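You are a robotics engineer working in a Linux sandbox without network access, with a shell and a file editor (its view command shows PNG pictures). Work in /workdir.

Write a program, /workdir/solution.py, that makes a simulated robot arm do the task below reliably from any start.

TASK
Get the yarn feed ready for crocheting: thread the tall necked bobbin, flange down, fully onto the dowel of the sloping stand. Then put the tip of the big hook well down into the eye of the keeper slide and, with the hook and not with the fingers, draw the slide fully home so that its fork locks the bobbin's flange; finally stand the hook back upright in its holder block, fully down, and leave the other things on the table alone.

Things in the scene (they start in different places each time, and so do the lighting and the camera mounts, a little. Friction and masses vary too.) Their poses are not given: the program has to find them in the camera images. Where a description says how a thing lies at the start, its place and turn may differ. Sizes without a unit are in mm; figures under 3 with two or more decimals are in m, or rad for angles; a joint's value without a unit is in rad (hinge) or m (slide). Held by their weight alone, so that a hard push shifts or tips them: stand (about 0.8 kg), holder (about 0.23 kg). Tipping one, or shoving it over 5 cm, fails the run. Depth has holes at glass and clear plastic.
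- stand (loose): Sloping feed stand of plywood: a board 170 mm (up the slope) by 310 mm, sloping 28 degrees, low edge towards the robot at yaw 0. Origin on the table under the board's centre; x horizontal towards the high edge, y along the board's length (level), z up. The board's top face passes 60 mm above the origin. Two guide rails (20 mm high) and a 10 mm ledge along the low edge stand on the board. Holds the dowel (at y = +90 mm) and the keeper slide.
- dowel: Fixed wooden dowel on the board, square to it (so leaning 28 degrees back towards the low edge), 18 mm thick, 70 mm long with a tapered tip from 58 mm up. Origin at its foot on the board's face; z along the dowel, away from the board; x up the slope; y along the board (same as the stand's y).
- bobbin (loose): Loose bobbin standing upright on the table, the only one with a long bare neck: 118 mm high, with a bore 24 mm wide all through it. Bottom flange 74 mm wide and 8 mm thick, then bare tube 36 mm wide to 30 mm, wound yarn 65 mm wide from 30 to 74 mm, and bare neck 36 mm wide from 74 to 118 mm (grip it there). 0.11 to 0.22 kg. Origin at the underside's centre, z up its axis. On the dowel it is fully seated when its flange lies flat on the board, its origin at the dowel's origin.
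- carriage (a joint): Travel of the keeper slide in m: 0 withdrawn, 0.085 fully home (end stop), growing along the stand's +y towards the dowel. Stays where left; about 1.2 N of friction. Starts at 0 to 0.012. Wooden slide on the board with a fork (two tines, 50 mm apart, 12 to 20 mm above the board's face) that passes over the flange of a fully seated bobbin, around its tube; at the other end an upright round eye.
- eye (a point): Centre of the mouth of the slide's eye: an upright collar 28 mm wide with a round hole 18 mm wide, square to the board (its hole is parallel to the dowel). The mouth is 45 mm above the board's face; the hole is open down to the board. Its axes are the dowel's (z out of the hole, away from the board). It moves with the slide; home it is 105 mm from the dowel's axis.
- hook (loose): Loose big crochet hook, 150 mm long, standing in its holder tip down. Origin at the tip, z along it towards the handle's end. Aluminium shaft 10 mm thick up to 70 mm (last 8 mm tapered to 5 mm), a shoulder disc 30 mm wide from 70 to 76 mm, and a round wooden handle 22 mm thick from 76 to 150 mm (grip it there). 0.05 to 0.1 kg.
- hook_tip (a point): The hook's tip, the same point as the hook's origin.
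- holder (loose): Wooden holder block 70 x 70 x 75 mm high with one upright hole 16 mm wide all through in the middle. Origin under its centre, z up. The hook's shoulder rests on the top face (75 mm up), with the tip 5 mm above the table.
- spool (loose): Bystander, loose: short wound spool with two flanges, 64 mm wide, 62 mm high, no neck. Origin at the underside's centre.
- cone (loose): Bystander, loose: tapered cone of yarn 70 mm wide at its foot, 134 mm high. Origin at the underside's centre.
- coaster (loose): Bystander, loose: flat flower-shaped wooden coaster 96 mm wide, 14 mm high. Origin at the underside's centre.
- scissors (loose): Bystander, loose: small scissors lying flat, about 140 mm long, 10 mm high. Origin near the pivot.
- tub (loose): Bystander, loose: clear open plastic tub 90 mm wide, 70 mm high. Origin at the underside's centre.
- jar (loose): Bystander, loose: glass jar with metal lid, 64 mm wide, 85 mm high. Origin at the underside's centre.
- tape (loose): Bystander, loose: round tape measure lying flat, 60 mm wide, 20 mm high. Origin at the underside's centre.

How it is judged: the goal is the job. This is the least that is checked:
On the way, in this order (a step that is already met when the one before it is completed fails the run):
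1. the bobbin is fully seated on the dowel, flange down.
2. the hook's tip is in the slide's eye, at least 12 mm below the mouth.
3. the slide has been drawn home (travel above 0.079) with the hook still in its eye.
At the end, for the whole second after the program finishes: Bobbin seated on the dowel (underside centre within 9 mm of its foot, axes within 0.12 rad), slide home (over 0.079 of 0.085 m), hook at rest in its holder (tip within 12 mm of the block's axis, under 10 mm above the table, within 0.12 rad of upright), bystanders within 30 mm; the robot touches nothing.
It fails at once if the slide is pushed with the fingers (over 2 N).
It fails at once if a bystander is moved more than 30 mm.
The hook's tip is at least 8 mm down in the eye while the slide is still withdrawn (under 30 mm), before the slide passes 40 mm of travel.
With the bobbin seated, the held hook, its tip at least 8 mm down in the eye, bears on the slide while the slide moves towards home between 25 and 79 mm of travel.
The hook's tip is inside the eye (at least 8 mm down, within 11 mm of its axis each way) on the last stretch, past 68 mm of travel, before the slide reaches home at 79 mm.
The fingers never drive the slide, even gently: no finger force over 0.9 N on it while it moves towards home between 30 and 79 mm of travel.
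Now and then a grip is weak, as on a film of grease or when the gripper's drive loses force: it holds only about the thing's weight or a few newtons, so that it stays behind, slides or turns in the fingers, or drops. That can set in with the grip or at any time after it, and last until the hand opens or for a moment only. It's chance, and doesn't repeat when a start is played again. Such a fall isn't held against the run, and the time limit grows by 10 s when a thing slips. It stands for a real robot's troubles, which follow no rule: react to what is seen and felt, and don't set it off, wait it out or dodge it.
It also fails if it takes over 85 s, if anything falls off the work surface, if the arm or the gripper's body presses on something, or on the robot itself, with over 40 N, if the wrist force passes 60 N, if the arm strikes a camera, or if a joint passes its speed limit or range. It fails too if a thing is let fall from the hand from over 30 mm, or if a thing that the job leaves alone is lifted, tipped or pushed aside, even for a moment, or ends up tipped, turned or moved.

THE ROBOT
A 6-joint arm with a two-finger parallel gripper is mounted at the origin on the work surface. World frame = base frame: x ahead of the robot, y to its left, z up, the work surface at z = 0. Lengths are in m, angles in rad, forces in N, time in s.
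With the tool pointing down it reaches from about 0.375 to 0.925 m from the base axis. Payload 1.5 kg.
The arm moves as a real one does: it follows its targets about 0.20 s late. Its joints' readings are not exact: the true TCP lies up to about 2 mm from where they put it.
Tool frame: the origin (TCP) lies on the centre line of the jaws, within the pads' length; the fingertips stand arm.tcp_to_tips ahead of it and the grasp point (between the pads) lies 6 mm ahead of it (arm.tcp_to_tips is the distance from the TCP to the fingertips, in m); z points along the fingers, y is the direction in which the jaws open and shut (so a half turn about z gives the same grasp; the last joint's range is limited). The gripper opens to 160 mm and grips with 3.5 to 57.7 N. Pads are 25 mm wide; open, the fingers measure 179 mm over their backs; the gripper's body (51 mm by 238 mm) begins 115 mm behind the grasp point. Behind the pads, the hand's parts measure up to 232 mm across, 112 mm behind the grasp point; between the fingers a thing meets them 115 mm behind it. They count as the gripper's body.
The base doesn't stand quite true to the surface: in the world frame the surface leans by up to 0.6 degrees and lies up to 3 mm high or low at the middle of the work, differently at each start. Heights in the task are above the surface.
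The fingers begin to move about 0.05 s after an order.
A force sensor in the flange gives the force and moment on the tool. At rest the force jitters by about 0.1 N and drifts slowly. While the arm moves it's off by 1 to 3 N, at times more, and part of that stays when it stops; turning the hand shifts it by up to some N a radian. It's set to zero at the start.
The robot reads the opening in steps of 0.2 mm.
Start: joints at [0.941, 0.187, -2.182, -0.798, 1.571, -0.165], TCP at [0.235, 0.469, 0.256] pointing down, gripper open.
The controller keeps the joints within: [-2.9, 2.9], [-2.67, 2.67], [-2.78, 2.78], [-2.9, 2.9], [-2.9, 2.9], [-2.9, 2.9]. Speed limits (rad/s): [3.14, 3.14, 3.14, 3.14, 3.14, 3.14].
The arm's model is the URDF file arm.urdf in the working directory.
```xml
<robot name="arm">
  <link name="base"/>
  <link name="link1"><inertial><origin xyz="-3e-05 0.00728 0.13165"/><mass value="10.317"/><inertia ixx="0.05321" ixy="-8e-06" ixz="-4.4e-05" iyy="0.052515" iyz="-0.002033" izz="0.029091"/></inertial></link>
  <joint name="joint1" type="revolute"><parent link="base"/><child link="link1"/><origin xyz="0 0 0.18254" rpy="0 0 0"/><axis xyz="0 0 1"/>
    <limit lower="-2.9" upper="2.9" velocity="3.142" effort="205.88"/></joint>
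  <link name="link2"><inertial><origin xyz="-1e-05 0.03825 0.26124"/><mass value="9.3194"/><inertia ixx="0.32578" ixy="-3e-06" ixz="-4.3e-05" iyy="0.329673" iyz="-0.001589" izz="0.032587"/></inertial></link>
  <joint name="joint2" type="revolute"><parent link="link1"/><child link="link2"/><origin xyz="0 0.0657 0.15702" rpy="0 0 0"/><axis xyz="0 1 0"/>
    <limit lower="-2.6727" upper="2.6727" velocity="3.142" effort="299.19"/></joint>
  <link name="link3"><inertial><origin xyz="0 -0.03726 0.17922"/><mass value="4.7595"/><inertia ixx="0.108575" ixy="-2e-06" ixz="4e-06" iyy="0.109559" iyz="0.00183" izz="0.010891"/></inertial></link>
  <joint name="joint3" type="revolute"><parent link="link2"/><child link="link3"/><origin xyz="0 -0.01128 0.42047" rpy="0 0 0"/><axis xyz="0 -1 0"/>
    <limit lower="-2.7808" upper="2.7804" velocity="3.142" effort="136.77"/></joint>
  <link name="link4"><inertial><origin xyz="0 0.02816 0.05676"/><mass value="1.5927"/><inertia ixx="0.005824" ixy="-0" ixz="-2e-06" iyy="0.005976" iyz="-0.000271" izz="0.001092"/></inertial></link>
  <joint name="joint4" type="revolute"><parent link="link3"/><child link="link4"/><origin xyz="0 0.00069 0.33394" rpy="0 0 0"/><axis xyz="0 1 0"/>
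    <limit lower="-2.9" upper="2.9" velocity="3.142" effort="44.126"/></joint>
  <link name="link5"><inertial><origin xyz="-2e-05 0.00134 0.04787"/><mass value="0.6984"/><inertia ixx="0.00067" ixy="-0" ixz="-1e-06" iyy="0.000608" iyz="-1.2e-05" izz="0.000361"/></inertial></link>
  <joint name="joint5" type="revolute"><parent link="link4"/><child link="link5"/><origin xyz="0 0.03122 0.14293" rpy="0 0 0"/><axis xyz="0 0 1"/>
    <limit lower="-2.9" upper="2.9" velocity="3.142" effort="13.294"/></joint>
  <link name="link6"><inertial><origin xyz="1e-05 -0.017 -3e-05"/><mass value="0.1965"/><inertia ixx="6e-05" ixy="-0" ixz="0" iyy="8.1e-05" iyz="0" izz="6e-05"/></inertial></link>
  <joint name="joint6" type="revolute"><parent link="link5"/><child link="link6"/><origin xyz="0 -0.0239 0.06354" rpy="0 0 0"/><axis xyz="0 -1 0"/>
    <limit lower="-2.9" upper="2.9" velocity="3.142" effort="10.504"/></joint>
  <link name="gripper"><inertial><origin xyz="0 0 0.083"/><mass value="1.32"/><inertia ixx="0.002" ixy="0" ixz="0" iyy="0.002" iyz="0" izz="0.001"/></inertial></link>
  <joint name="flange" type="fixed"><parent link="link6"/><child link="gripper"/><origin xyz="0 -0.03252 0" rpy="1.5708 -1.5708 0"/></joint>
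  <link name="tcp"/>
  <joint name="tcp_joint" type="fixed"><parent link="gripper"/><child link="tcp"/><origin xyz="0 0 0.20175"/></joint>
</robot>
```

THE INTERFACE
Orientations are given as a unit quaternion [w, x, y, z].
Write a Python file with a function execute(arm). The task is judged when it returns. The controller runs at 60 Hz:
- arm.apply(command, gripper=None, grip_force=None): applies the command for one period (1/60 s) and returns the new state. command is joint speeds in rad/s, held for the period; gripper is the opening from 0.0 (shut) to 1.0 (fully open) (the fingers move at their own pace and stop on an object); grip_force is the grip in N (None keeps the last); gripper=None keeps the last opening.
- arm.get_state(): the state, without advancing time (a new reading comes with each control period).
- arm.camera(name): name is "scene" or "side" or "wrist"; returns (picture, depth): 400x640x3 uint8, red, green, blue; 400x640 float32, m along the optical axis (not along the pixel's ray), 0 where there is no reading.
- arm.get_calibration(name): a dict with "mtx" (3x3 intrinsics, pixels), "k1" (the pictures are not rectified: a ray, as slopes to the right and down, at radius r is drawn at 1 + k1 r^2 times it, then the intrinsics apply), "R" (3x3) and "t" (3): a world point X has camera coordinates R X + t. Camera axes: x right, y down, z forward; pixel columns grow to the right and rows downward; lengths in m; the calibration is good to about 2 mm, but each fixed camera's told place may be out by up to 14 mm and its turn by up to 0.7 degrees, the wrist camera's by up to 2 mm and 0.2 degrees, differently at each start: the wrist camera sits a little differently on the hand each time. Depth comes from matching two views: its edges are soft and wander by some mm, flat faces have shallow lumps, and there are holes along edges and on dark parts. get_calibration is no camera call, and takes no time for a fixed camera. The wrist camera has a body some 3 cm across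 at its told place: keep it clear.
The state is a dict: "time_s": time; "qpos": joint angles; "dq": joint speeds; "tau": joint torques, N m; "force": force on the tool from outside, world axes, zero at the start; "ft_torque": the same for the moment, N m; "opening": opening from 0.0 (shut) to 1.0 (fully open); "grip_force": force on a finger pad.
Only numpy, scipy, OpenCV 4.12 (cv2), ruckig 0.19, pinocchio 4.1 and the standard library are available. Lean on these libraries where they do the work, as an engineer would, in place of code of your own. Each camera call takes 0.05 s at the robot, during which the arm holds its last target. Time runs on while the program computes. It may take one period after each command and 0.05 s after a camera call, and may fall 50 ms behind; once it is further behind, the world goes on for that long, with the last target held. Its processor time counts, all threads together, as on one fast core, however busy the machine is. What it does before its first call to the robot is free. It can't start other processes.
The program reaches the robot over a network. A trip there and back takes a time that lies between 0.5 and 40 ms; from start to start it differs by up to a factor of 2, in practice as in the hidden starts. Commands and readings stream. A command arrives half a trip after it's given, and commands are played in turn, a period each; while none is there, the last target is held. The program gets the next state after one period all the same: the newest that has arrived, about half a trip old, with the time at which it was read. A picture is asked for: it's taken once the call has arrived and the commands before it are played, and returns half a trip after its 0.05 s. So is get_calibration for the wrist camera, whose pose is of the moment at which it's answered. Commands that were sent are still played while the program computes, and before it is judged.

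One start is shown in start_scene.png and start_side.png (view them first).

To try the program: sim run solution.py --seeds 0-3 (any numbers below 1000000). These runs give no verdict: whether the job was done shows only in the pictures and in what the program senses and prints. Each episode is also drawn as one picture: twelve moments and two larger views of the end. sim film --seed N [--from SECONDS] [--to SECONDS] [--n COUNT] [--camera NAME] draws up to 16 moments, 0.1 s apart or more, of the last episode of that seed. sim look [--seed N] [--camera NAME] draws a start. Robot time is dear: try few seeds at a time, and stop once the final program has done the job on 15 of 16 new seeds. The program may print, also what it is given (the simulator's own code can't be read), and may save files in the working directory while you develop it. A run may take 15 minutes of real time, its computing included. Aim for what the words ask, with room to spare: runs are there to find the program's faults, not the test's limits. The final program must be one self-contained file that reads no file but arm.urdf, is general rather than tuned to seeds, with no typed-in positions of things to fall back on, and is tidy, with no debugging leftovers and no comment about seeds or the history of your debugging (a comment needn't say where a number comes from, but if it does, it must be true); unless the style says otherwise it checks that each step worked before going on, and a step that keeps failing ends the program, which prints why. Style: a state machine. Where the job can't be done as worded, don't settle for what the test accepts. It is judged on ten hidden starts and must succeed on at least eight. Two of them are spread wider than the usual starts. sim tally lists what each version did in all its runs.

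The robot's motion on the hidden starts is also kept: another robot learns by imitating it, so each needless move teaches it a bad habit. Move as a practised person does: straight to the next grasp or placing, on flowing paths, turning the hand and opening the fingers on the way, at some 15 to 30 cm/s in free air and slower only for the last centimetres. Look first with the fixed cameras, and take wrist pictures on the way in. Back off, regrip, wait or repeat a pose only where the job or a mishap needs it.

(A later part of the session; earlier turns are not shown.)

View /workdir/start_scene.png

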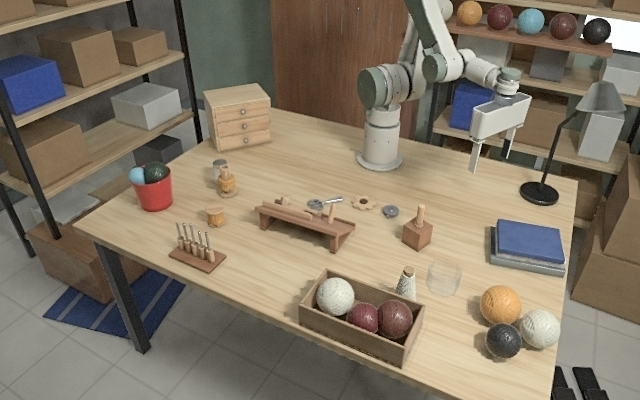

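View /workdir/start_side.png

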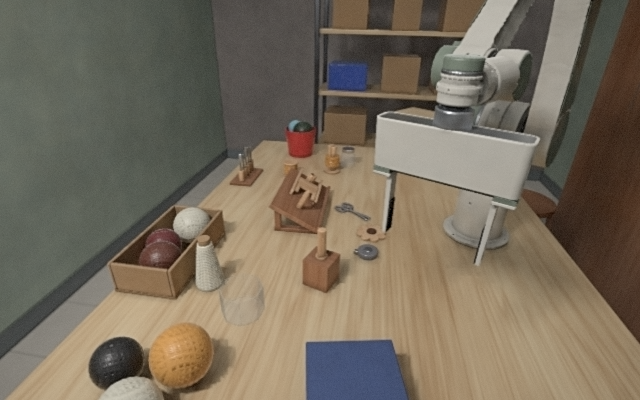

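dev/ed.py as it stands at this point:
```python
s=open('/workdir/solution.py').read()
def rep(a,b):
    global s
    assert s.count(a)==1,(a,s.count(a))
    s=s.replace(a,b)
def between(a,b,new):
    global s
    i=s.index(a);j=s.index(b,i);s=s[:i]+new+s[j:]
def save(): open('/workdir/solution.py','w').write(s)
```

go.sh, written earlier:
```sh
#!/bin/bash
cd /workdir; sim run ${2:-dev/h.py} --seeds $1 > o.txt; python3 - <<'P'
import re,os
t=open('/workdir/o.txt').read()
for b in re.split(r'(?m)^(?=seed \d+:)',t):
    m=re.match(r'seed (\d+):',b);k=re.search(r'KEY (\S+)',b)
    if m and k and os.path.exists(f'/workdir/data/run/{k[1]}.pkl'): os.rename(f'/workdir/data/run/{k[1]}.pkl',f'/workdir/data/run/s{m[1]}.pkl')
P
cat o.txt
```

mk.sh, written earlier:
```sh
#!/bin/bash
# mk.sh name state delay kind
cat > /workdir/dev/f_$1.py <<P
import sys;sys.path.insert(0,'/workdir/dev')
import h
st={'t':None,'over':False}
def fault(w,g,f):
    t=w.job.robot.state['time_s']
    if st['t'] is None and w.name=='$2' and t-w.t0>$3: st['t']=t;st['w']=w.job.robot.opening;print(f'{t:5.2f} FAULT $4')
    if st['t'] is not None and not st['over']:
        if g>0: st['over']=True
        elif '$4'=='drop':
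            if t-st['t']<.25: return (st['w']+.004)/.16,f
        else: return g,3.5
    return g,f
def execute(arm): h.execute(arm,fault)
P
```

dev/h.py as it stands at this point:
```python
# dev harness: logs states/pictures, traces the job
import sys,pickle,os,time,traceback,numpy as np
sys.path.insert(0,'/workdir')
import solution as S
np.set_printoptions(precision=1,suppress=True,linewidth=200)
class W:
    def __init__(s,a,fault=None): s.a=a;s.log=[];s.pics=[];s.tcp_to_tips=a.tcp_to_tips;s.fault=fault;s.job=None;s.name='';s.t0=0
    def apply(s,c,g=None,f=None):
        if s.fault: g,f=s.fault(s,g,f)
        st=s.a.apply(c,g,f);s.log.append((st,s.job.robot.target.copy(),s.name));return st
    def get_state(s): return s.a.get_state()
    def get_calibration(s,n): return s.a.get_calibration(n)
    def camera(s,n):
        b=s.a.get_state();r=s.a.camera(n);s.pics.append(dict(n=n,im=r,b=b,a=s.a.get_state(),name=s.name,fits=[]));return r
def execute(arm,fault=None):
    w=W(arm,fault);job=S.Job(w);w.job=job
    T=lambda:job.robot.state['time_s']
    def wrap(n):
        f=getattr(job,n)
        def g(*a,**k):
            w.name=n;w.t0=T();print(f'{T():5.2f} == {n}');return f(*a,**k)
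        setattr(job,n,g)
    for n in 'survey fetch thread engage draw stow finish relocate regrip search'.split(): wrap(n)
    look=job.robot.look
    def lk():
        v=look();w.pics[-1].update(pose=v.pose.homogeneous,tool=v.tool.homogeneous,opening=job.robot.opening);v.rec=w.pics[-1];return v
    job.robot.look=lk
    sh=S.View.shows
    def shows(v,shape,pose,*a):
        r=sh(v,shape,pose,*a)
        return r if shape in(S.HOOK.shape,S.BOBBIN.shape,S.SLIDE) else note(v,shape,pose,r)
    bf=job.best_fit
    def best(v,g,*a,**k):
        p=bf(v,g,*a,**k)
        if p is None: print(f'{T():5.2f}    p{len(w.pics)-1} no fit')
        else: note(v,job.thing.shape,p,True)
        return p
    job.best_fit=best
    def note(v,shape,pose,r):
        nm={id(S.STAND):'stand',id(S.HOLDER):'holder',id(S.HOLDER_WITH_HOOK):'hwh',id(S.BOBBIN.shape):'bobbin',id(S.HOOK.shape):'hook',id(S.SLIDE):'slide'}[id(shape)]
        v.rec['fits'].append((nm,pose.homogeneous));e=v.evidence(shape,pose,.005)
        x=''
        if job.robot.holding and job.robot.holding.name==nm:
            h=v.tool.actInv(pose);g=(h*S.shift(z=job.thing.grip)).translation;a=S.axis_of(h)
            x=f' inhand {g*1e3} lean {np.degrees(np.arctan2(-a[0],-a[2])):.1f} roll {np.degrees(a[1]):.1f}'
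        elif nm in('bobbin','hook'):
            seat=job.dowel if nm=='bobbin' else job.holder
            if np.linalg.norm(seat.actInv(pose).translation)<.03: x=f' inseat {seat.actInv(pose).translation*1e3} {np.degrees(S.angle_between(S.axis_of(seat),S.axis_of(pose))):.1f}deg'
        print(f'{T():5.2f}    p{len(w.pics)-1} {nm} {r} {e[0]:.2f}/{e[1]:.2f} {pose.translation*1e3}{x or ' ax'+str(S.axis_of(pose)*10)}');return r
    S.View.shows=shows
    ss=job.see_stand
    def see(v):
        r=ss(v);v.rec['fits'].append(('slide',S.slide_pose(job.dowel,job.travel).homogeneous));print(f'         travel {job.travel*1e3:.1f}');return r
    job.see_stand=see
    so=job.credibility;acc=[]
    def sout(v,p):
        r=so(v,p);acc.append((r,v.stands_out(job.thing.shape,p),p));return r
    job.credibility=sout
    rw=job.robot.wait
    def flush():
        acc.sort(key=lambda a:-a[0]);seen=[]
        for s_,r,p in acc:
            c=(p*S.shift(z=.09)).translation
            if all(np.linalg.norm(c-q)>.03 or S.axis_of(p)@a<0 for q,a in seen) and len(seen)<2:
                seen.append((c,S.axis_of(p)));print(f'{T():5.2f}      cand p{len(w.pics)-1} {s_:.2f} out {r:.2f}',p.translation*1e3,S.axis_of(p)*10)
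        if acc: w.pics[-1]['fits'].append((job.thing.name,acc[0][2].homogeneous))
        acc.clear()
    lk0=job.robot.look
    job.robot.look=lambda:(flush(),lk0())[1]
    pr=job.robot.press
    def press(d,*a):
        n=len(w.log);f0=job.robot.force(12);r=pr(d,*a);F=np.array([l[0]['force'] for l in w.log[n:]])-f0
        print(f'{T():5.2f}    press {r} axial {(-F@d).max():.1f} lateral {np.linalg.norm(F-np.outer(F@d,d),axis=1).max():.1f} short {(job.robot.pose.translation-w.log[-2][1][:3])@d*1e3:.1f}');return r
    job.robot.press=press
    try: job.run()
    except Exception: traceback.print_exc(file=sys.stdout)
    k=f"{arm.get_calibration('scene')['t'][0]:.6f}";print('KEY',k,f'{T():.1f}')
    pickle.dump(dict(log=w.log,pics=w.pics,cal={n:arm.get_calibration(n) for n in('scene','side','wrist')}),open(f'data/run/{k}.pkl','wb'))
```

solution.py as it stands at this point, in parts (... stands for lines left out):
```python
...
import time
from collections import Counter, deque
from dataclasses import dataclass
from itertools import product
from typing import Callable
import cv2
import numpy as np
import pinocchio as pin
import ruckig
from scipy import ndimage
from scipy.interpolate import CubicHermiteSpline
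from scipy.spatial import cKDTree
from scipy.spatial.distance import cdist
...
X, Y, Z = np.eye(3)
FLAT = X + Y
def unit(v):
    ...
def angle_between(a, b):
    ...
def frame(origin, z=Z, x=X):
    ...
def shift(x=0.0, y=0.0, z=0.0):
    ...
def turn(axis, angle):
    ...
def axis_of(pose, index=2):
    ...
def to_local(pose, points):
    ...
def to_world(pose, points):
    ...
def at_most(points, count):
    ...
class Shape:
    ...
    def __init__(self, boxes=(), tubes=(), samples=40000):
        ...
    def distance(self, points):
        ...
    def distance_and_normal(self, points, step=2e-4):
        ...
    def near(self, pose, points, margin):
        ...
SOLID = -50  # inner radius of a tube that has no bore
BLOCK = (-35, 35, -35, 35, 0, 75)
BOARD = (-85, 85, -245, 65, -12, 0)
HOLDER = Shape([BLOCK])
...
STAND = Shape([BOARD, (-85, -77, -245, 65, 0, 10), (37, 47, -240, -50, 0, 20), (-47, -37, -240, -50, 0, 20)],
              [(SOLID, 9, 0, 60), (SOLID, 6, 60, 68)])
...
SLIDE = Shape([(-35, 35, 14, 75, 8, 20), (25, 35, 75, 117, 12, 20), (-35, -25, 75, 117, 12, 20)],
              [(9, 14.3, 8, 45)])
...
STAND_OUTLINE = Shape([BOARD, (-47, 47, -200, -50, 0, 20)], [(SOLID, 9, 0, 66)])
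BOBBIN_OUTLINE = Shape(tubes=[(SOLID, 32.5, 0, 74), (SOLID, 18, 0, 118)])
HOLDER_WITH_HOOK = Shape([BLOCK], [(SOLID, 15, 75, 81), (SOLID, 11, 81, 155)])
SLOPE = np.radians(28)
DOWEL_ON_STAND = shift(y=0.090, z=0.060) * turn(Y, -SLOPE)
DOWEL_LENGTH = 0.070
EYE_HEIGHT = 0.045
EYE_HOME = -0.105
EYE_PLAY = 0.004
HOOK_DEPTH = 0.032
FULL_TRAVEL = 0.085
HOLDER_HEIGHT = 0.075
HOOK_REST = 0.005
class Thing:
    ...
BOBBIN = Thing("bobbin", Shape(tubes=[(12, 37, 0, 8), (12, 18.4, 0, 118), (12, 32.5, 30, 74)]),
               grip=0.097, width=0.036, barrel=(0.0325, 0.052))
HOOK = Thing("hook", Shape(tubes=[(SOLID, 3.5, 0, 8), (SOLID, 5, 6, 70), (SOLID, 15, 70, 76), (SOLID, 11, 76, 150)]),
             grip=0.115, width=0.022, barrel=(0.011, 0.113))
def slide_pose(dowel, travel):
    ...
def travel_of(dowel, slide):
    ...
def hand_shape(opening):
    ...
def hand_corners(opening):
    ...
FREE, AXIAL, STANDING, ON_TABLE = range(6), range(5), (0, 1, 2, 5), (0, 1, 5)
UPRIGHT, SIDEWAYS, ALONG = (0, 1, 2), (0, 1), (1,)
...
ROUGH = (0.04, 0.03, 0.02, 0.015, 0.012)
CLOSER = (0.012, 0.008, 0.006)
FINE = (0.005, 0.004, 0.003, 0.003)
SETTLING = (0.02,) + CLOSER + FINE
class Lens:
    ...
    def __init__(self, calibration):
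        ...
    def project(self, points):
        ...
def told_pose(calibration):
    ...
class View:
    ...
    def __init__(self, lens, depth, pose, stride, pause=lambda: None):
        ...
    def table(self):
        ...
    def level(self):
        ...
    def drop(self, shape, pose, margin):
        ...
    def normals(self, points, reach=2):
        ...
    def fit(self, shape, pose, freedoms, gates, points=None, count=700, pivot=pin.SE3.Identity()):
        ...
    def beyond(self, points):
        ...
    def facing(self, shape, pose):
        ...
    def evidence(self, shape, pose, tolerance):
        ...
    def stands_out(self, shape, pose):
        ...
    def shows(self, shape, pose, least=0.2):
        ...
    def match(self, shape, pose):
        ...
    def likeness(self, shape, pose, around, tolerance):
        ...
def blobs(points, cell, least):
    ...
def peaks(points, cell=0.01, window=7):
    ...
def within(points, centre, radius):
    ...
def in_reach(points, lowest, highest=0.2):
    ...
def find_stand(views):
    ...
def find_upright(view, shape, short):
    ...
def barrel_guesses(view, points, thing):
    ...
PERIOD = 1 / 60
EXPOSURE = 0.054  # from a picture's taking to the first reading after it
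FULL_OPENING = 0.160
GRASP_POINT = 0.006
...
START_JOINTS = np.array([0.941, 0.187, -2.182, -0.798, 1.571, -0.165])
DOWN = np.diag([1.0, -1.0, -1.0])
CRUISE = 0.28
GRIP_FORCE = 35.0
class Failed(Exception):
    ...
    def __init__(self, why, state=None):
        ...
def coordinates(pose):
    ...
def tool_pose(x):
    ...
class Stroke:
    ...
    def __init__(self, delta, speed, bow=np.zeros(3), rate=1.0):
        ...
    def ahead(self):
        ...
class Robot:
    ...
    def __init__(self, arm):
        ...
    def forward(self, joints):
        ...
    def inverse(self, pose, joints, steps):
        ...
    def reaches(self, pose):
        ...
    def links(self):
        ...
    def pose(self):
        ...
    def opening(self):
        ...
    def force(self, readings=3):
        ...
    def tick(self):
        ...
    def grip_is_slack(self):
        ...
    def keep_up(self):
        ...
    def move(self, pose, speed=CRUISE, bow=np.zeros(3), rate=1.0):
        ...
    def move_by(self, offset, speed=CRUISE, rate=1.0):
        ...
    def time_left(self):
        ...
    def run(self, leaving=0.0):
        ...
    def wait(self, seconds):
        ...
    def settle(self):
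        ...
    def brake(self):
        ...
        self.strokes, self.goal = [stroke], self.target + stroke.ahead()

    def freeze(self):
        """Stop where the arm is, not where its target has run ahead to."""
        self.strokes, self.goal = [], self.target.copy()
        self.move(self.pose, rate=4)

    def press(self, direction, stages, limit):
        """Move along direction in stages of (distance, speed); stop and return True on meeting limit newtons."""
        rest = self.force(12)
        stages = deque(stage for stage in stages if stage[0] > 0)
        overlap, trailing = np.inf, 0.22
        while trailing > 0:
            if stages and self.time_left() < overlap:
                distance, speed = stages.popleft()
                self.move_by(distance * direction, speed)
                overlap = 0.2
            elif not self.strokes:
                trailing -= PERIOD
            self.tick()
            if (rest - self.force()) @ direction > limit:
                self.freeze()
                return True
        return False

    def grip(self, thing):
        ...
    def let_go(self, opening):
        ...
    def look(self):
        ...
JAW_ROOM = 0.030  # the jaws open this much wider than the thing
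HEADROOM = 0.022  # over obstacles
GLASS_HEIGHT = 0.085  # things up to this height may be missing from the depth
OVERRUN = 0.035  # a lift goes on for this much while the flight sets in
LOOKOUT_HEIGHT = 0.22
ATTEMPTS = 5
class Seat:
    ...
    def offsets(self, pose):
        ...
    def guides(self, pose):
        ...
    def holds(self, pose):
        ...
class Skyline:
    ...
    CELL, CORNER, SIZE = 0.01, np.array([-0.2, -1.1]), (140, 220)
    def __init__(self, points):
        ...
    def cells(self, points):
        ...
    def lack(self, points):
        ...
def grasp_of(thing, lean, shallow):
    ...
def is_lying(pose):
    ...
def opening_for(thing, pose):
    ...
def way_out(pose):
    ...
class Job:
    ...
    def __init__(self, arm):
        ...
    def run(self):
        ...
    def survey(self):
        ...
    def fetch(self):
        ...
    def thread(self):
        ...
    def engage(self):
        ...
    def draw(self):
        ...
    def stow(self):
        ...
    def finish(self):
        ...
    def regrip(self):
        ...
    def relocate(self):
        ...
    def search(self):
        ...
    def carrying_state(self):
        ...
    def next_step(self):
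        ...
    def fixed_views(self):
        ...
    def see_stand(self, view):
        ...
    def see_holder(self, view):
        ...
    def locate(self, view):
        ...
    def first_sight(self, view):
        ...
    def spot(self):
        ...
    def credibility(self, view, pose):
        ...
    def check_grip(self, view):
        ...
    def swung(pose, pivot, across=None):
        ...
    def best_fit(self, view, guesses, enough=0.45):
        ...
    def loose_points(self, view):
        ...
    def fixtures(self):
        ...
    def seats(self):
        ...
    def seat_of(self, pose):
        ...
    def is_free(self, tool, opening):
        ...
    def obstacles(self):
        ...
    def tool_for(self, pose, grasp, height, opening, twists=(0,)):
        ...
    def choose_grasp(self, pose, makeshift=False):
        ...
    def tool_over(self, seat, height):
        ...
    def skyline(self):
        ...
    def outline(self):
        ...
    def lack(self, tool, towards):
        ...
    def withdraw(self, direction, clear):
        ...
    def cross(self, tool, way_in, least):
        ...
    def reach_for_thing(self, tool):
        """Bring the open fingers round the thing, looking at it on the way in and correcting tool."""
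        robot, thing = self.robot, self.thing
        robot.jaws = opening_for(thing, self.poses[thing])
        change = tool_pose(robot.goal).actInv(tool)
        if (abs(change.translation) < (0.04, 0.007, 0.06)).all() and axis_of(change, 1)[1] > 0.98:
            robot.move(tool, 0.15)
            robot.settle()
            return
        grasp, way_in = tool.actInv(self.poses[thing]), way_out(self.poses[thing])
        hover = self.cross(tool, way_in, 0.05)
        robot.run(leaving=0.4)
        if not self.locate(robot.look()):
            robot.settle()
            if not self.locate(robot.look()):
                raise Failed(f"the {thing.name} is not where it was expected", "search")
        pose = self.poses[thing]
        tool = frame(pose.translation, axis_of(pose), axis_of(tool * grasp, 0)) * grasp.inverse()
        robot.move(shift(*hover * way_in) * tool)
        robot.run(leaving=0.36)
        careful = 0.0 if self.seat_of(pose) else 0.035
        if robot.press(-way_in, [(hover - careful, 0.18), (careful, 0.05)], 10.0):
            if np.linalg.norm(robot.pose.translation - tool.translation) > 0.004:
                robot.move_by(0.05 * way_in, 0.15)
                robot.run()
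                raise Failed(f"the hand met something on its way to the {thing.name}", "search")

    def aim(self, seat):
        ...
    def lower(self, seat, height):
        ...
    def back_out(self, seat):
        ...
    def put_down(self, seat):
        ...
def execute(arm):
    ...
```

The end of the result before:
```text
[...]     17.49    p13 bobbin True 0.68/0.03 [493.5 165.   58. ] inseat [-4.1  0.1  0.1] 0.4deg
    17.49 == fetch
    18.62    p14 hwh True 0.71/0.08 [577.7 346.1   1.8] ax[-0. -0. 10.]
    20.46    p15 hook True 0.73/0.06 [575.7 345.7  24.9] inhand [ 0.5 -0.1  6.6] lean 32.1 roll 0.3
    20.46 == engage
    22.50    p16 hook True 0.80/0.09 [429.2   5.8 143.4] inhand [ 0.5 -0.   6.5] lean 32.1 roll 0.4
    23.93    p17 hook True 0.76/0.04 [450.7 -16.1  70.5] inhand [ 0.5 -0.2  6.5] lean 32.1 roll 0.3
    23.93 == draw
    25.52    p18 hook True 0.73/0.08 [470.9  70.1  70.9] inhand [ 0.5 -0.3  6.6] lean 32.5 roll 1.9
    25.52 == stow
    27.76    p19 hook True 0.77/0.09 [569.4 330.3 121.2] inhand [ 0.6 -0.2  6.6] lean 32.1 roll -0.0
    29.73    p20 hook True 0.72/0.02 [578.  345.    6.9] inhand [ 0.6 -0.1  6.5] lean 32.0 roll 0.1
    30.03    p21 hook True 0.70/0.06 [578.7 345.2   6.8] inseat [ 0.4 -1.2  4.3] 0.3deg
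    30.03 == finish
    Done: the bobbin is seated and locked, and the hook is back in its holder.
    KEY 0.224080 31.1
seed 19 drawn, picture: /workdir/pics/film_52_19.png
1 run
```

```bash
cd /workdir; dev/go.sh 20-27 | grep -E "^seed.*(ran|stopped)|peaks|state|Done|Error|False [01]|no fit|inseat|Trace"; python3 dev/v.py 20 plot
```

View /workdir/m2.png

```text
seed 20: ran (25.04 s, 0.23 s of it while the program computed)
  peaks (forces smoothed over 0.04 s; joint_speed as a share of its limit): {'wrist_N': 10.78, 'joint_speed': 0.53}
    10.05    p7 bobbin True 0.61/0.03 [466.6 189.   56.3] inseat [-3.3  0.3 -0.5] 0.3deg
    22.63    p15 hook True 0.72/0.03 [511.5 387.4   3.8] inseat [ 0.3 -0.3  4.4] 0.3deg
    Done: the bobbin is seated and locked, and the hook is back in its holder.
seed 21: ran (21.72 s, 0.2 s of it while the program computed)
  peaks (forces smoothed over 0.04 s; joint_speed as a share of its limit): {'wrist_N': 12.33, 'joint_speed': 0.45}
     7.18    p7 bobbin True 0.60/0.03 [503.7   2.4  58.3] inseat [-3.5  0.  -0.3] 0.4deg
    19.22    p15 hook True 0.72/0.04 [ 560.4 -321.8    7. ] inseat [ 0.3 -1.   5.1] 0.2deg
    Done: the bobbin is seated and locked, and the hook is back in its holder.
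seed 22: ran (24.07 s, 0.11 s of it while the program computed)
  peaks (forces smoothed over 0.04 s; joint_speed as a share of its limit): {'wrist_N': 9.76, 'joint_speed': 0.32}
     8.93    p7 bobbin True 0.62/0.01 [607.6 136.8  52.7] inseat [-4.  -0.  -0.2] 0.5deg
    21.65    p15 hook True 0.72/0.04 [475.9 363.6   1.4] inseat [ 0.2 -1.7  5.9] 0.2deg
    Done: the bobbin is seated and locked, and the hook is back in its holder.
seed 23: ran (24.11 s, 0.22 s of it while the program computed)
  peaks (forces smoothed over 0.04 s; joint_speed as a share of its limit): {'wrist_N': 10.99, 'joint_speed': 0.47}
    10.04    p7 bobbin True 0.61/0.02 [532.  126.2  60.2] inseat [-3.4  0.2 -0.5] 0.5deg
    21.70    p15 hook True 0.74/0.01 [422.5 274.4   7.6] inseat [ 1.  -1.4  4.4] 0.4deg
    Done: the bobbin is seated and locked, and the hook is back in its holder.
seed 24: ran (20.8 s, 0.22 s of it while the program computed)
  peaks (forces smoothed over 0.04 s; joint_speed as a share of its limit): {'wrist_N': 12.78, 'joint_speed': 0.42}
     7.08    p7 bobbin True 0.61/0.02 [516.8 120.8  57.7] inseat [-3.  -0.1 -0.5] 0.1deg
    18.41    p15 hook True 0.74/0.03 [ 424.  -221.9    1.9] inseat [ 0.3 -1.2  5.2] 0.2deg
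    Done: the bobbin is seated and locked, and the hook is back in its holder.
seed 25: ran (21.82 s, 0.23 s of it while the program computed)
  peaks (forces smoothed over 0.04 s; joint_speed as a share of its limit): {'wrist_N': 7.62, 'joint_speed': 0.34}
     7.37    p7 bobbin True 0.59/0.04 [548.5   2.2  57. ] inseat [-3.  -0.  -0.8] 0.4deg
    19.33    p15 hook True 0.66/0.03 [ 352.  -354.5    7.7] inseat [-0.7 -0.7  4.6] 0.0deg
    Done: the bobbin is seated and locked, and the hook is back in its holder.
seed 26: ran (23.76 s, 0.23 s of it while the program computed)
  peaks (forces smoothed over 0.04 s; joint_speed as a share of its limit): {'wrist_N': 3.48, 'joint_speed': 0.44}
     8.94    p7 bobbin True 0.60/0.03 [559.2 149.7  54.5] inseat [-3.9  0.  -1. ] 0.3deg
    21.33    p15 hook True 0.74/0.04 [574.5 355.8   2.2] inseat [ 1.  -0.2  4.8] 0.1deg
    Done: the bobbin is seated and locked, and the hook is back in its holder.
seed 27: ran (24.03 s, 0.16 s of it while the program computed)
  peaks (forces smoothed over 0.04 s; joint_speed as a share of its limit): {'wrist_N': 11.65, 'joint_speed': 0.39}
     8.84    p7 bobbin True 0.62/0.03 [506.7  79.6  58.3] inseat [-3.7  0.4 -0.4] 0.2deg
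    21.63    p15 hook True 0.72/0.03 [453.5 328.6   7.6] inseat [ 1.2 -0.5  4.3] 0.3deg
    Done: the bobbin is seated and locked, and the hook is back in its holder.
```

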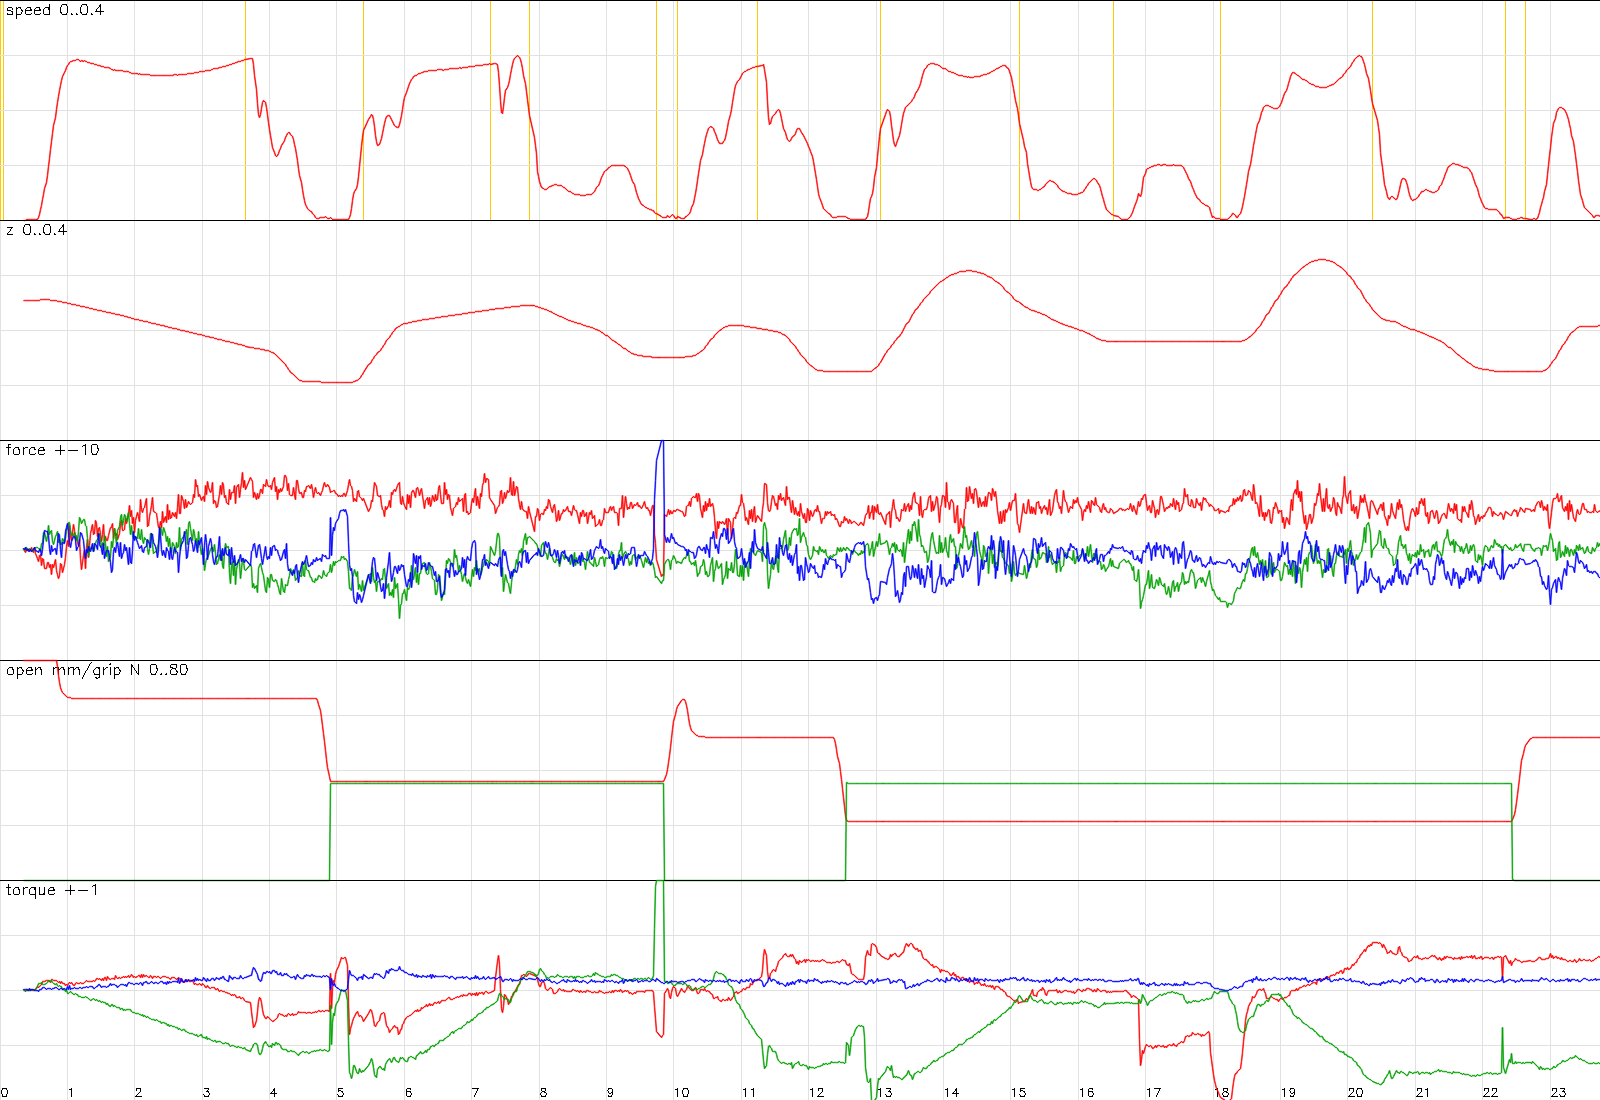

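```bash
cd /workdir; python3 - <<'E'
import sys;sys.path.insert(0,'dev')
from ed import *
rep('''        robot.jaws = opening_for(thing, self.poses[thing])
        change''','''        opening = opening_for(thing, self.poses[thing])
        change''')
rep('''            robot.move(tool, 0.15)
''','''            robot.jaws = opening
            robot.move(tool, 0.15)
''')
rep('''        hover = self.cross(tool, way_in, 0.05)
''','''        leaving_a_thing = bool(robot.strokes)
        hover = self.cross(tool, way_in, 0.05)
        robot.wait(0.35 if leaving_a_thing else 0)
        robot.jaws = opening
''')
rep('''    def press(self, direction, stages, limit):
        """Move along direction in stages of (distance, speed); stop and return True on meeting limit newtons."""''','''    def press(self, direction, stages, limit, trailing=0.22):
        """Move along direction in stages of (distance, speed); stop and return True on meeting limit newtons.

        The watch goes on for trailing seconds after the last stroke, while the arm catches up.
        """''')
rep("overlap, trailing = np.inf, 0.22","overlap = np.inf")
rep("(careful, 0.05)], 10.0)","(careful, 0.05)], 10.0, trailing=0.13)")
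save()
E
dev/mk.sh s1 thread 0.8 slack; dev/mk.sh s2 engage 1.0 slack; dev/mk.sh s3 draw 0.6 slack; dev/mk.sh s4 stow 0.03 slack;dev/mk.sh s5 engage 2.4 slack
F='travel|stand True|holder True'; i=30; for f in s1 s2 s3 s4 s5; do dev/go.sh $i dev/f_$f.py | grep -Ev "$F" | sed -n '1,2p;/FAULT/,$p' | head -38; i=$((i+1)); done
```

```text
seed 30: ran (2.85 s, 0.17 s of it while the program computed)
  peaks (forces smoothed over 0.04 s; joint_speed as a share of its limit): {'wrist_N': 2.45, 'joint_speed': 0.17}
seed 31: ran (4.39 s, 0.17 s of it while the program computed)
  peaks (forces smoothed over 0.04 s; joint_speed as a share of its limit): {'wrist_N': 2.26, 'joint_speed': 0.21}
seed 32: ran (3.12 s, 0.12 s of it while the program computed)
  peaks (forces smoothed over 0.04 s; joint_speed as a share of its limit): {'wrist_N': 2.02, 'joint_speed': 0.29}
seed 33: ran (2.85 s, 0.12 s of it while the program computed)
  peaks (forces smoothed over 0.04 s; joint_speed as a share of its limit): {'wrist_N': 2.69, 'joint_speed': 0.18}
seed 34: ran (5.08 s, 0.15 s of it while the program computed)
  peaks (forces smoothed over 0.04 s; joint_speed as a share of its limit): {'wrist_N': 2.05, 'joint_speed': 0.27}
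```

```bash
cd /workdir; cat o.txt
```

```text
seed 34: ran (5.08 s, 0.15 s of it while the program computed)
  peaks (forces smoothed over 0.04 s; joint_speed as a share of its limit): {'wrist_N': 2.05, 'joint_speed': 0.27}
  printed:
     0.00 == survey
     0.00 == fetch
    Traceback (most recent call last):
      File "/workdir/dev/h.py", line 75, in execute
        try: job.run()
             ~~~~~~~^^
      File "/workdir/solution.py", line 764, in run
        self.state = getattr(self, self.state)()
                     ~~~~~~~~~~~~~~~~~~~~~~~~~^^
      File "/workdir/dev/h.py", line 21, in g
        w.name=n;w.t0=T();print(f'{T():5.2f} == {n}');return f(*a,**k)
                                                             ~^^^^^^^^
      File "/workdir/solution.py", line 817, in fetch
        self.reach_for_thing(tool)
        ~~~~~~~~~~~~~~~~~~~~^^^^^^
      File "/workdir/solution.py", line 1267, in reach_for_thing
        if robot.press(-way_in, [(hover - careful, 0.18), (careful, 0.05)], 10.0, trailing=0.13):
           ~~~~~~~~~~~^^^^^^^^^^^^^^^^^^^^^^^^^^^^^^^^^^^^^^^^^^^^^^^^^^^^^^^^^^^^^^^^^^^^^^^^^^
    TypeError: execute.<locals>.press() got an unexpected keyword argument 'trailing'
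    KEY 0.249592 3.8
seed 34 drawn, picture: /workdir/pics/film_65_34.png
1 run
```

```bash
cd /workdir; wc solution.py; grep -E "^\s*(def|class) " solution.py | sort | uniq -d; sed -i 's/def press(d,\*a):/def press(d,*a,**k):/; s/r=pr(d,\*a)/r=pr(d,*a,**k)/' dev/h.py
F='travel|stand True|holder True'; i=30; for f in s1 s2 s3 s4 s5; do dev/go.sh $i dev/f_$f.py | grep -Ev "$F" | sed -n '1,2p;/FAULT/,$p' | head -38; i=$((i+1)); done
```

```text
 1344  7153 63143 solution.py
    def __init__(self, arm):
seed 30: ran (27.84 s, 0.17 s of it while the program computed)
  peaks (forces smoothed over 0.04 s; joint_speed as a share of its limit): {'wrist_N': 12.2, 'joint_speed': 0.32}
     3.87 FAULT slack
     3.88    p4 bobbin True 0.60/0.02 [463.5 217.9 124.6] inhand [-0.3  0.8  6.8] lean 24.2 roll 0.3
    In state 'thread': the grip on the bobbin lost its force; going on with 'regrip'.
     3.98 == regrip
     3.98    p5 bobbin True 0.59/0.02 [463.1 191.4 129.9] inhand [-0.2  0.7  6.9] lean 23.8 roll 0.1
     5.65    p6 bobbin True 0.61/0.03 [462.4 294.3  43.3] inhand [ 0.6  0.6 10.1] lean 23.3 roll 0.3
     6.54    press True axial 6.9 lateral 2.5 short -1.7
     6.54    p7 bobbin True 0.61/0.03 [464.6 294.7  -3.9] inhand [ 0.6  0.7 10. ] lean 22.8 roll 0.1
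     6.86    p8 bobbin True 0.62/0.03 [464.7 294.9  -4. ] ax[-0.  0. 10.]
     6.86 == fetch
     8.09    p9 bobbin True 0.60/0.03 [462.3 293.1  13.1] inhand [-0.6  0.8  6.2] lean 24.9 roll 0.1
     8.09 == thread
     9.47    p10 bobbin True 0.61/0.02 [452.6  87.9 144.3] inhand [1.1 0.5 8. ] lean 21.0 roll -0.1
    10.37    p11 bobbin True 0.61/0.04 [459.4  70.9 140.6] inhand [1.  0.7 8. ] lean 21.0 roll -0.1
    12.27    press True axial 7.8 lateral 1.7 short -1.4
    12.27    p12 bobbin True 0.62/0.02 [505.6  73.1  56.5] inhand [1.  0.6 8. ] lean 20.9 roll -0.1
    12.57    p13 bobbin True 0.62/0.04 [501.1  73.1  53.8] inseat [-4.4  0.1 -0.3] 0.3deg
    12.57 == fetch
    14.66    p14 hwh True 0.87/0.06 [ 445.3 -423.9   -1.2] ax[-0.1  0.  10. ]
    15.66    press False axial 2.9 lateral 3.3 short -1.5
    16.41    p15 hook True 0.73/0.04 [ 442.1 -422.5   22.1] inhand [-0.6  0.5  6.8] lean 25.1 roll -0.1
    16.41 == engage
    18.02    p16 hook True 0.75/0.09 [ 474.6 -129.3  127.7] inhand [-0.6  0.4  6.7] lean 25.0 roll 0.3
    19.42    press False axial 1.7 lateral 1.4 short -0.5
    19.42    p17 hook True 0.75/0.05 [ 506.  -108.6   69. ] inhand [-0.6  0.4  6.8] lean 24.9 roll 0.0
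    19.42 == draw
    20.95    press False axial 3.8 lateral 1.9 short -0.7
    20.95    p18 hook True 0.71/0.11 [504.9 -23.7  69.8] inhand [-0.3  0.2  6.8] lean 25.9 roll 2.3
    20.95 == stow
    23.14    p19 hook True 0.76/0.07 [ 443.3 -408.1  106.2] inhand [-0.6  0.5  6.9] lean 25.1 roll 0.4
    25.07    press True axial 8.8 lateral 2.2 short -1.6
    25.07    p20 hook True 0.64/0.03 [ 445.  -426.7    4.4] inhand [-0.6  0.6  6.8] lean 25.2 roll 0.1
    25.38    p21 hook True 0.65/0.04 [ 445.7 -426.9    4.4] inseat [ 0.3 -2.3  5.1] 0.5deg
    25.38 == finish
    Done: the bobbin is seated and locked, and the hook is back in its holder.
    KEY 0.208917 26.5
seed 31: ran (31.92 s, 0.19 s of it while the program computed)
  peaks (forces smoothed over 0.04 s; joint_speed as a share of its limit): {'wrist_N': 7.42, 'joint_speed': 0.33}
    15.04 FAULT slack
    In state 'engage': the grip on the hook lost its force; going on with 'regrip'.
    15.11 == regrip
    15.11    p13 hook True 0.79/0.08 [425.6 221.9 179.1] inhand [-0.5  2.2  7.5] lean 24.7 roll -0.2
    16.47    p14 hook True 0.79/0.06 [376.9 356.4 113.7] inhand [-0.6  2.1  7.6] lean 24.8 roll -0.5
    18.43    press False axial 2.7 lateral 2.0 short -0.9
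    18.43    p15 hook True 0.71/0.02 [369.2 372.5   5.8] inhand [-0.6  2.4  7.4] lean 24.6 roll -0.2
    18.76    p16 hook True 0.74/0.03 [368.9 372.5   5.7] inseat [0.  0.5 4.5] 0.3deg
    18.76 == fetch
    19.81    p17 hook True 0.73/0.04 [368.  369.4  21.2] inhand [-0.1  2.4  6.3] lean 25.1 roll 0.2
    19.81 == engage
    21.89    p18 hook True 0.78/0.06 [512.5 -24.2 141.7] inhand [-0.1  2.3  6.2] lean 25.2 roll -0.1
    23.32    press False axial 1.6 lateral 1.6 short -0.5
    23.32    p19 hook True 0.77/0.05 [548.1 -39.5  73.3] inhand [-0.1  2.4  6.2] lean 25.4 roll -0.0
    23.32 == draw
    24.88    press False axial 4.8 lateral 2.4 short -1.9
    24.88    p20 hook True 0.74/0.09 [550.3  43.8  73.5] inhand [-0.1  2.1  6.2] lean 25.3 roll 0.7
    24.88 == stow
    27.16    p21 hook True 0.80/0.05 [373.2 356.2 118.5] inhand [0.  2.3 6.2] lean 25.1 roll 0.2
    29.12    press False axial 3.2 lateral 2.2 short -0.7
    29.12    p22 hook True 0.73/0.02 [368.8 372.1   5.8] inhand [-0.1  2.4  6.1] lean 24.9 roll 0.4
    29.43    p23 hook True 0.73/0.04 [369.1 372.3   5.6] inseat [0.1 0.5 4.2] 0.3deg
    29.43 == finish
    Done: the bobbin is seated and locked, and the hook is back in its holder.
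    KEY 0.226082 30.6
seed 31 drawn, picture: /workdir/pics/film_67_31.png
1 run
seed 32: ran (32.44 s, 0.19 s of it while the program computed)
  peaks (forces smoothed over 0.04 s; joint_speed as a share of its limit): {'wrist_N': 10.53, 'joint_speed': 0.41}
    14.60 FAULT slack
    In state 'draw': the grip on the hook lost its force; going on with 'regrip'.
    14.67 == regrip
    14.67    p12 hook True 0.70/0.12 [506.5 -84.7  73.1] inhand [-0.6  0.4  7. ] lean 26.2 roll 0.1
    15.45    press True axial 8.0 lateral 1.7 short -1.0
    15.52    p13 hook True 0.68/0.06 [512.3 -55.6  60. ] inhand [-1.2  0.2  7. ] lean 24.7 roll -0.8
    In state 'regrip': the hook did not go down at the eye; going on with 'regrip'.
    16.35 == regrip
    16.35    p14 hook True 0.78/0.07 [479.6 -51.3 120.9] inhand [-1.5  0.3  6.8] lean 24.1 roll -0.8
    18.07    p15 hook True 0.75/0.07 [ 522.1 -366.4  106.8] inhand [-1.4  0.4  6.8] lean 24.2 roll -0.4
    20.01    press True axial 6.2 lateral 2.2 short -1.7
    20.01    p16 hook True 0.65/0.03 [ 525.  -380.7    6.4] inhand [-1.4  0.4  6.8] lean 24.3 roll 0.1
    20.33    p17 hook True 0.64/0.05 [ 524.5 -381.2    6.5] inseat [ 0.7 -0.9  5.3] 0.2deg
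    20.33 == fetch
    21.40    p18 hook True 0.73/0.05 [ 522.8 -379.3   24.1] inhand [0.  0.5 6.3] lean 24.9 roll 0.7
    21.40 == engage
    23.12    p19 hook True 0.80/0.07 [480.5 -75.1 133.6] inhand [-0.2  0.5  6.2] lean 25.0 roll 0.1
    24.54    press False axial 2.2 lateral 3.3 short -0.5
    24.54    p20 hook True 0.76/0.06 [502.6 -58.4  68. ] inhand [-0.4  0.5  8.7] lean 22.9 roll 0.1
    24.54 == draw
    25.57    press False axial 3.8 lateral 2.5 short -1.4
    25.57    p21 hook True 0.72/0.08 [505.9 -27.1  67.8] inhand [-0.3  0.4  8.8] lean 23.0 roll 1.4
    25.66 == stow
    27.73    p22 hook True 0.78/0.06 [ 517.7 -361.4  106. ] inhand [-0.3  0.4  8.9] lean 21.7 roll 0.0
    29.68    press True axial 6.8 lateral 2.4 short -1.7
    29.68    p23 hook True 0.72/0.05 [ 524.6 -383.2    6.3] inhand [-0.4  0.3  8.8] lean 21.6 roll 0.2
    29.98    p24 hook True 0.73/0.04 [ 524.8 -383.2    6.3] inseat [ 0.9 -0.7  5.2] 0.3deg
    29.98 == finish
    Done: the bobbin is seated and locked, and the hook is back in its holder.
    KEY 0.232460 31.1
seed 32 drawn, picture: /workdir/pics/film_68_32.png
1 run
seed 33: ran (28.25 s, 0.21 s of it while the program computed)
  peaks (forces smoothed over 0.04 s; joint_speed as a share of its limit): {'wrist_N': 20.14, 'joint_speed': 0.53}
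    15.94 FAULT slack
    In state 'stow': the grip on the hook lost its force; going on with 'regrip'.
    16.01 == regrip
    16.01    p13 hook True 0.77/0.04 [596.8 117.6  67. ] inhand [-0.1  0.7  6.8] lean 24.2 roll -1.4
    16.85    press True axial 8.4 lateral 3.2 short -1.4
    16.85    p14 hook True 0.71/0.04 [601.6 110.6  54.7] inhand [-0.1  0.9  6.7] lean 23.9 roll -1.0
    17.47    p15 hook True 0.71/0.09 [610.2 112.8  59.4] ax[-6.8  0.8  7.3]
    17.47 == fetch
    In state 'fetch': the grip on the hook lost its force; going on with 'regrip'.
    19.20 == regrip
    19.20    p16 hook True 0.77/0.06 [609.9 112.6  58.9] inhand [2.8 0.7 8.9] lean 24.6 roll 0.3
    19.96    press True axial 5.5 lateral 2.5 short -15.6
    19.96    p17 hook True 0.81/0.06 [593.7 114.4  77.9] inhand [3.1 0.8 9. ] lean 26.4 roll 0.1
    20.55    press True axial 8.9 lateral 4.0 short -6.6
    20.55    p18 hook True 0.78/0.06 [605.2 112.7  66.9] inhand [4.1 0.6 8.9] lean 28.3 roll -0.1
    In state 'regrip': the hook did not go down at the eye; going on with 'regrip'.
    21.38 == regrip
    21.38    p19 hook True 0.79/0.08 [579.5 116.  119. ] inhand [4.1 0.8 9. ] lean 28.4 roll 0.1
    21.45 == stow
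    23.60    p20 hook True 0.78/0.07 [ 442.5 -342.6  103.5] inhand [4.2 0.7 8.9] lean 28.4 roll -0.0
    25.48    press True axial 12.5 lateral 2.9 short -1.8
    25.48    p21 hook True 0.74/0.01 [ 436.5 -360.9    3.6] inhand [4.2 0.9 8.9] lean 28.2 roll 0.0
    25.81    p22 hook True 0.74/0.04 [ 437.2 -361.6    3.5] inseat [-1.1 -1.1  5.3] 0.2deg
    25.81 == finish
    Done: the bobbin is seated and locked, and the hook is back in its holder.
    KEY 0.233545 26.9
seed 33 drawn, picture: /workdir/pics/film_69_33.png
1 run
seed 34: ran (39.77 s, 0.18 s of it while the program computed)
  peaks (forces smoothed over 0.04 s; joint_speed as a share of its limit): {'wrist_N': 10.87, 'joint_speed': 0.59}
    15.18 FAULT slack
    16.02    press False axial 1.1 lateral 1.6 short -0.5
    16.02    p11 hook True 0.75/0.07 [444.6 -15.4  69.9] inhand [ 0.1 -0.   5.7] lean 38.9 roll -0.2
    16.02 == draw
    In state 'draw': the grip on the hook lost its force; going on with 'regrip'.
    16.09 == regrip
    16.09    p12 hook True 0.75/0.08 [445.4 -15.6  70.1] inhand [0.1 0.  5.8] lean 39.0 roll -0.3
    16.92    press True axial 6.4 lateral 1.5 short -0.8
    16.92    p13 hook True 0.74/0.04 [451.2 -15.1  56.7] inhand [-0.  -0.1  5.7] lean 39.0 roll -0.2
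    17.50    p14 hook True 0.70/0.09 [457.8 -15.4  60.6] ax[-6.8 -0.6  7.3]
    17.50 == fetch
    20.17 == draw
    21.70    press False axial 3.6 lateral 2.6 short -0.9
    21.81    p15 hook True 0.80/0.02 [439.4  69.   71.1] inhand [-1.3 -0.   4.7] lean 89.8 roll -0.2
    21.82    p15 stand False 0.24/0.01 [438.1 174.5  60.1] ax[-4.7 -0.4  8.8]
    21.82 == stow
    In state 'stow': the hook cannot be brought to the holder as it is held; going on with 'relocate'.
    21.84 == relocate
    25.79    press False axial 3.1 lateral 2.0 short -0.6
    26.73 == search
    27.12    p16 stand False 0.01/0.01 [437.8 167.4  55.9] ax[-3.2 -0.8  9.5]
    27.12    p16 holder False 0.00/0.00 [405.4 300.8  -1.8] ax[ 0. -0. 10.]
    27.12    p16 holder False 0.00/0.00 [405.4 300.8  -1.8] ax[ 0. -0. 10.]
    27.52      cand p16 0.79 out 0.96 [ 603.4 -367.9   13.6] [-10.   -0.8  -0.5]
    27.52      cand p16 0.00 out 0.00 [405.4 300.8   3.2] [ 0. -0. 10.]
    27.52    p17 stand False 0.00/0.01 [438.  169.1  54.6] ax[-2.8 -0.8  9.6]
    27.52    p17 holder False 0.00/0.00 [405.4 300.8  -1.8] ax[ 0. -0. 10.]
    27.52    p17 holder False 0.00/0.00 [405.4 300.8  -1.8] ax[ 0. -0. 10.]
    27.68 == fetch
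    28.87      cand p17 0.70 out 0.98 [ 603.5 -367.5   13.7] [-10.   -0.9  -0.5]
    28.87      cand p17 0.00 out 0.00 [405.4 300.8   3.2] [ 0. -0. 10.]
    28.87    p18 hook True 0.86/0.14 [ 603.7 -367.6   12.9] ax[-10.   -0.8  -0.5]
    31.10    press False axial 0.9 lateral 2.8 short -0.9
    31.78    p19 hook True 0.83/0.11 [ 603.6 -367.1   29.9] inhand [-3.  -0.1 14.7] lean 68.2 roll 0.1
    31.78 == stow
    35.32    p20 hook True 0.76/0.13 [412.  286.  111.6] inhand [-3.  -0.1 14.6] lean 68.2 roll 0.1
```

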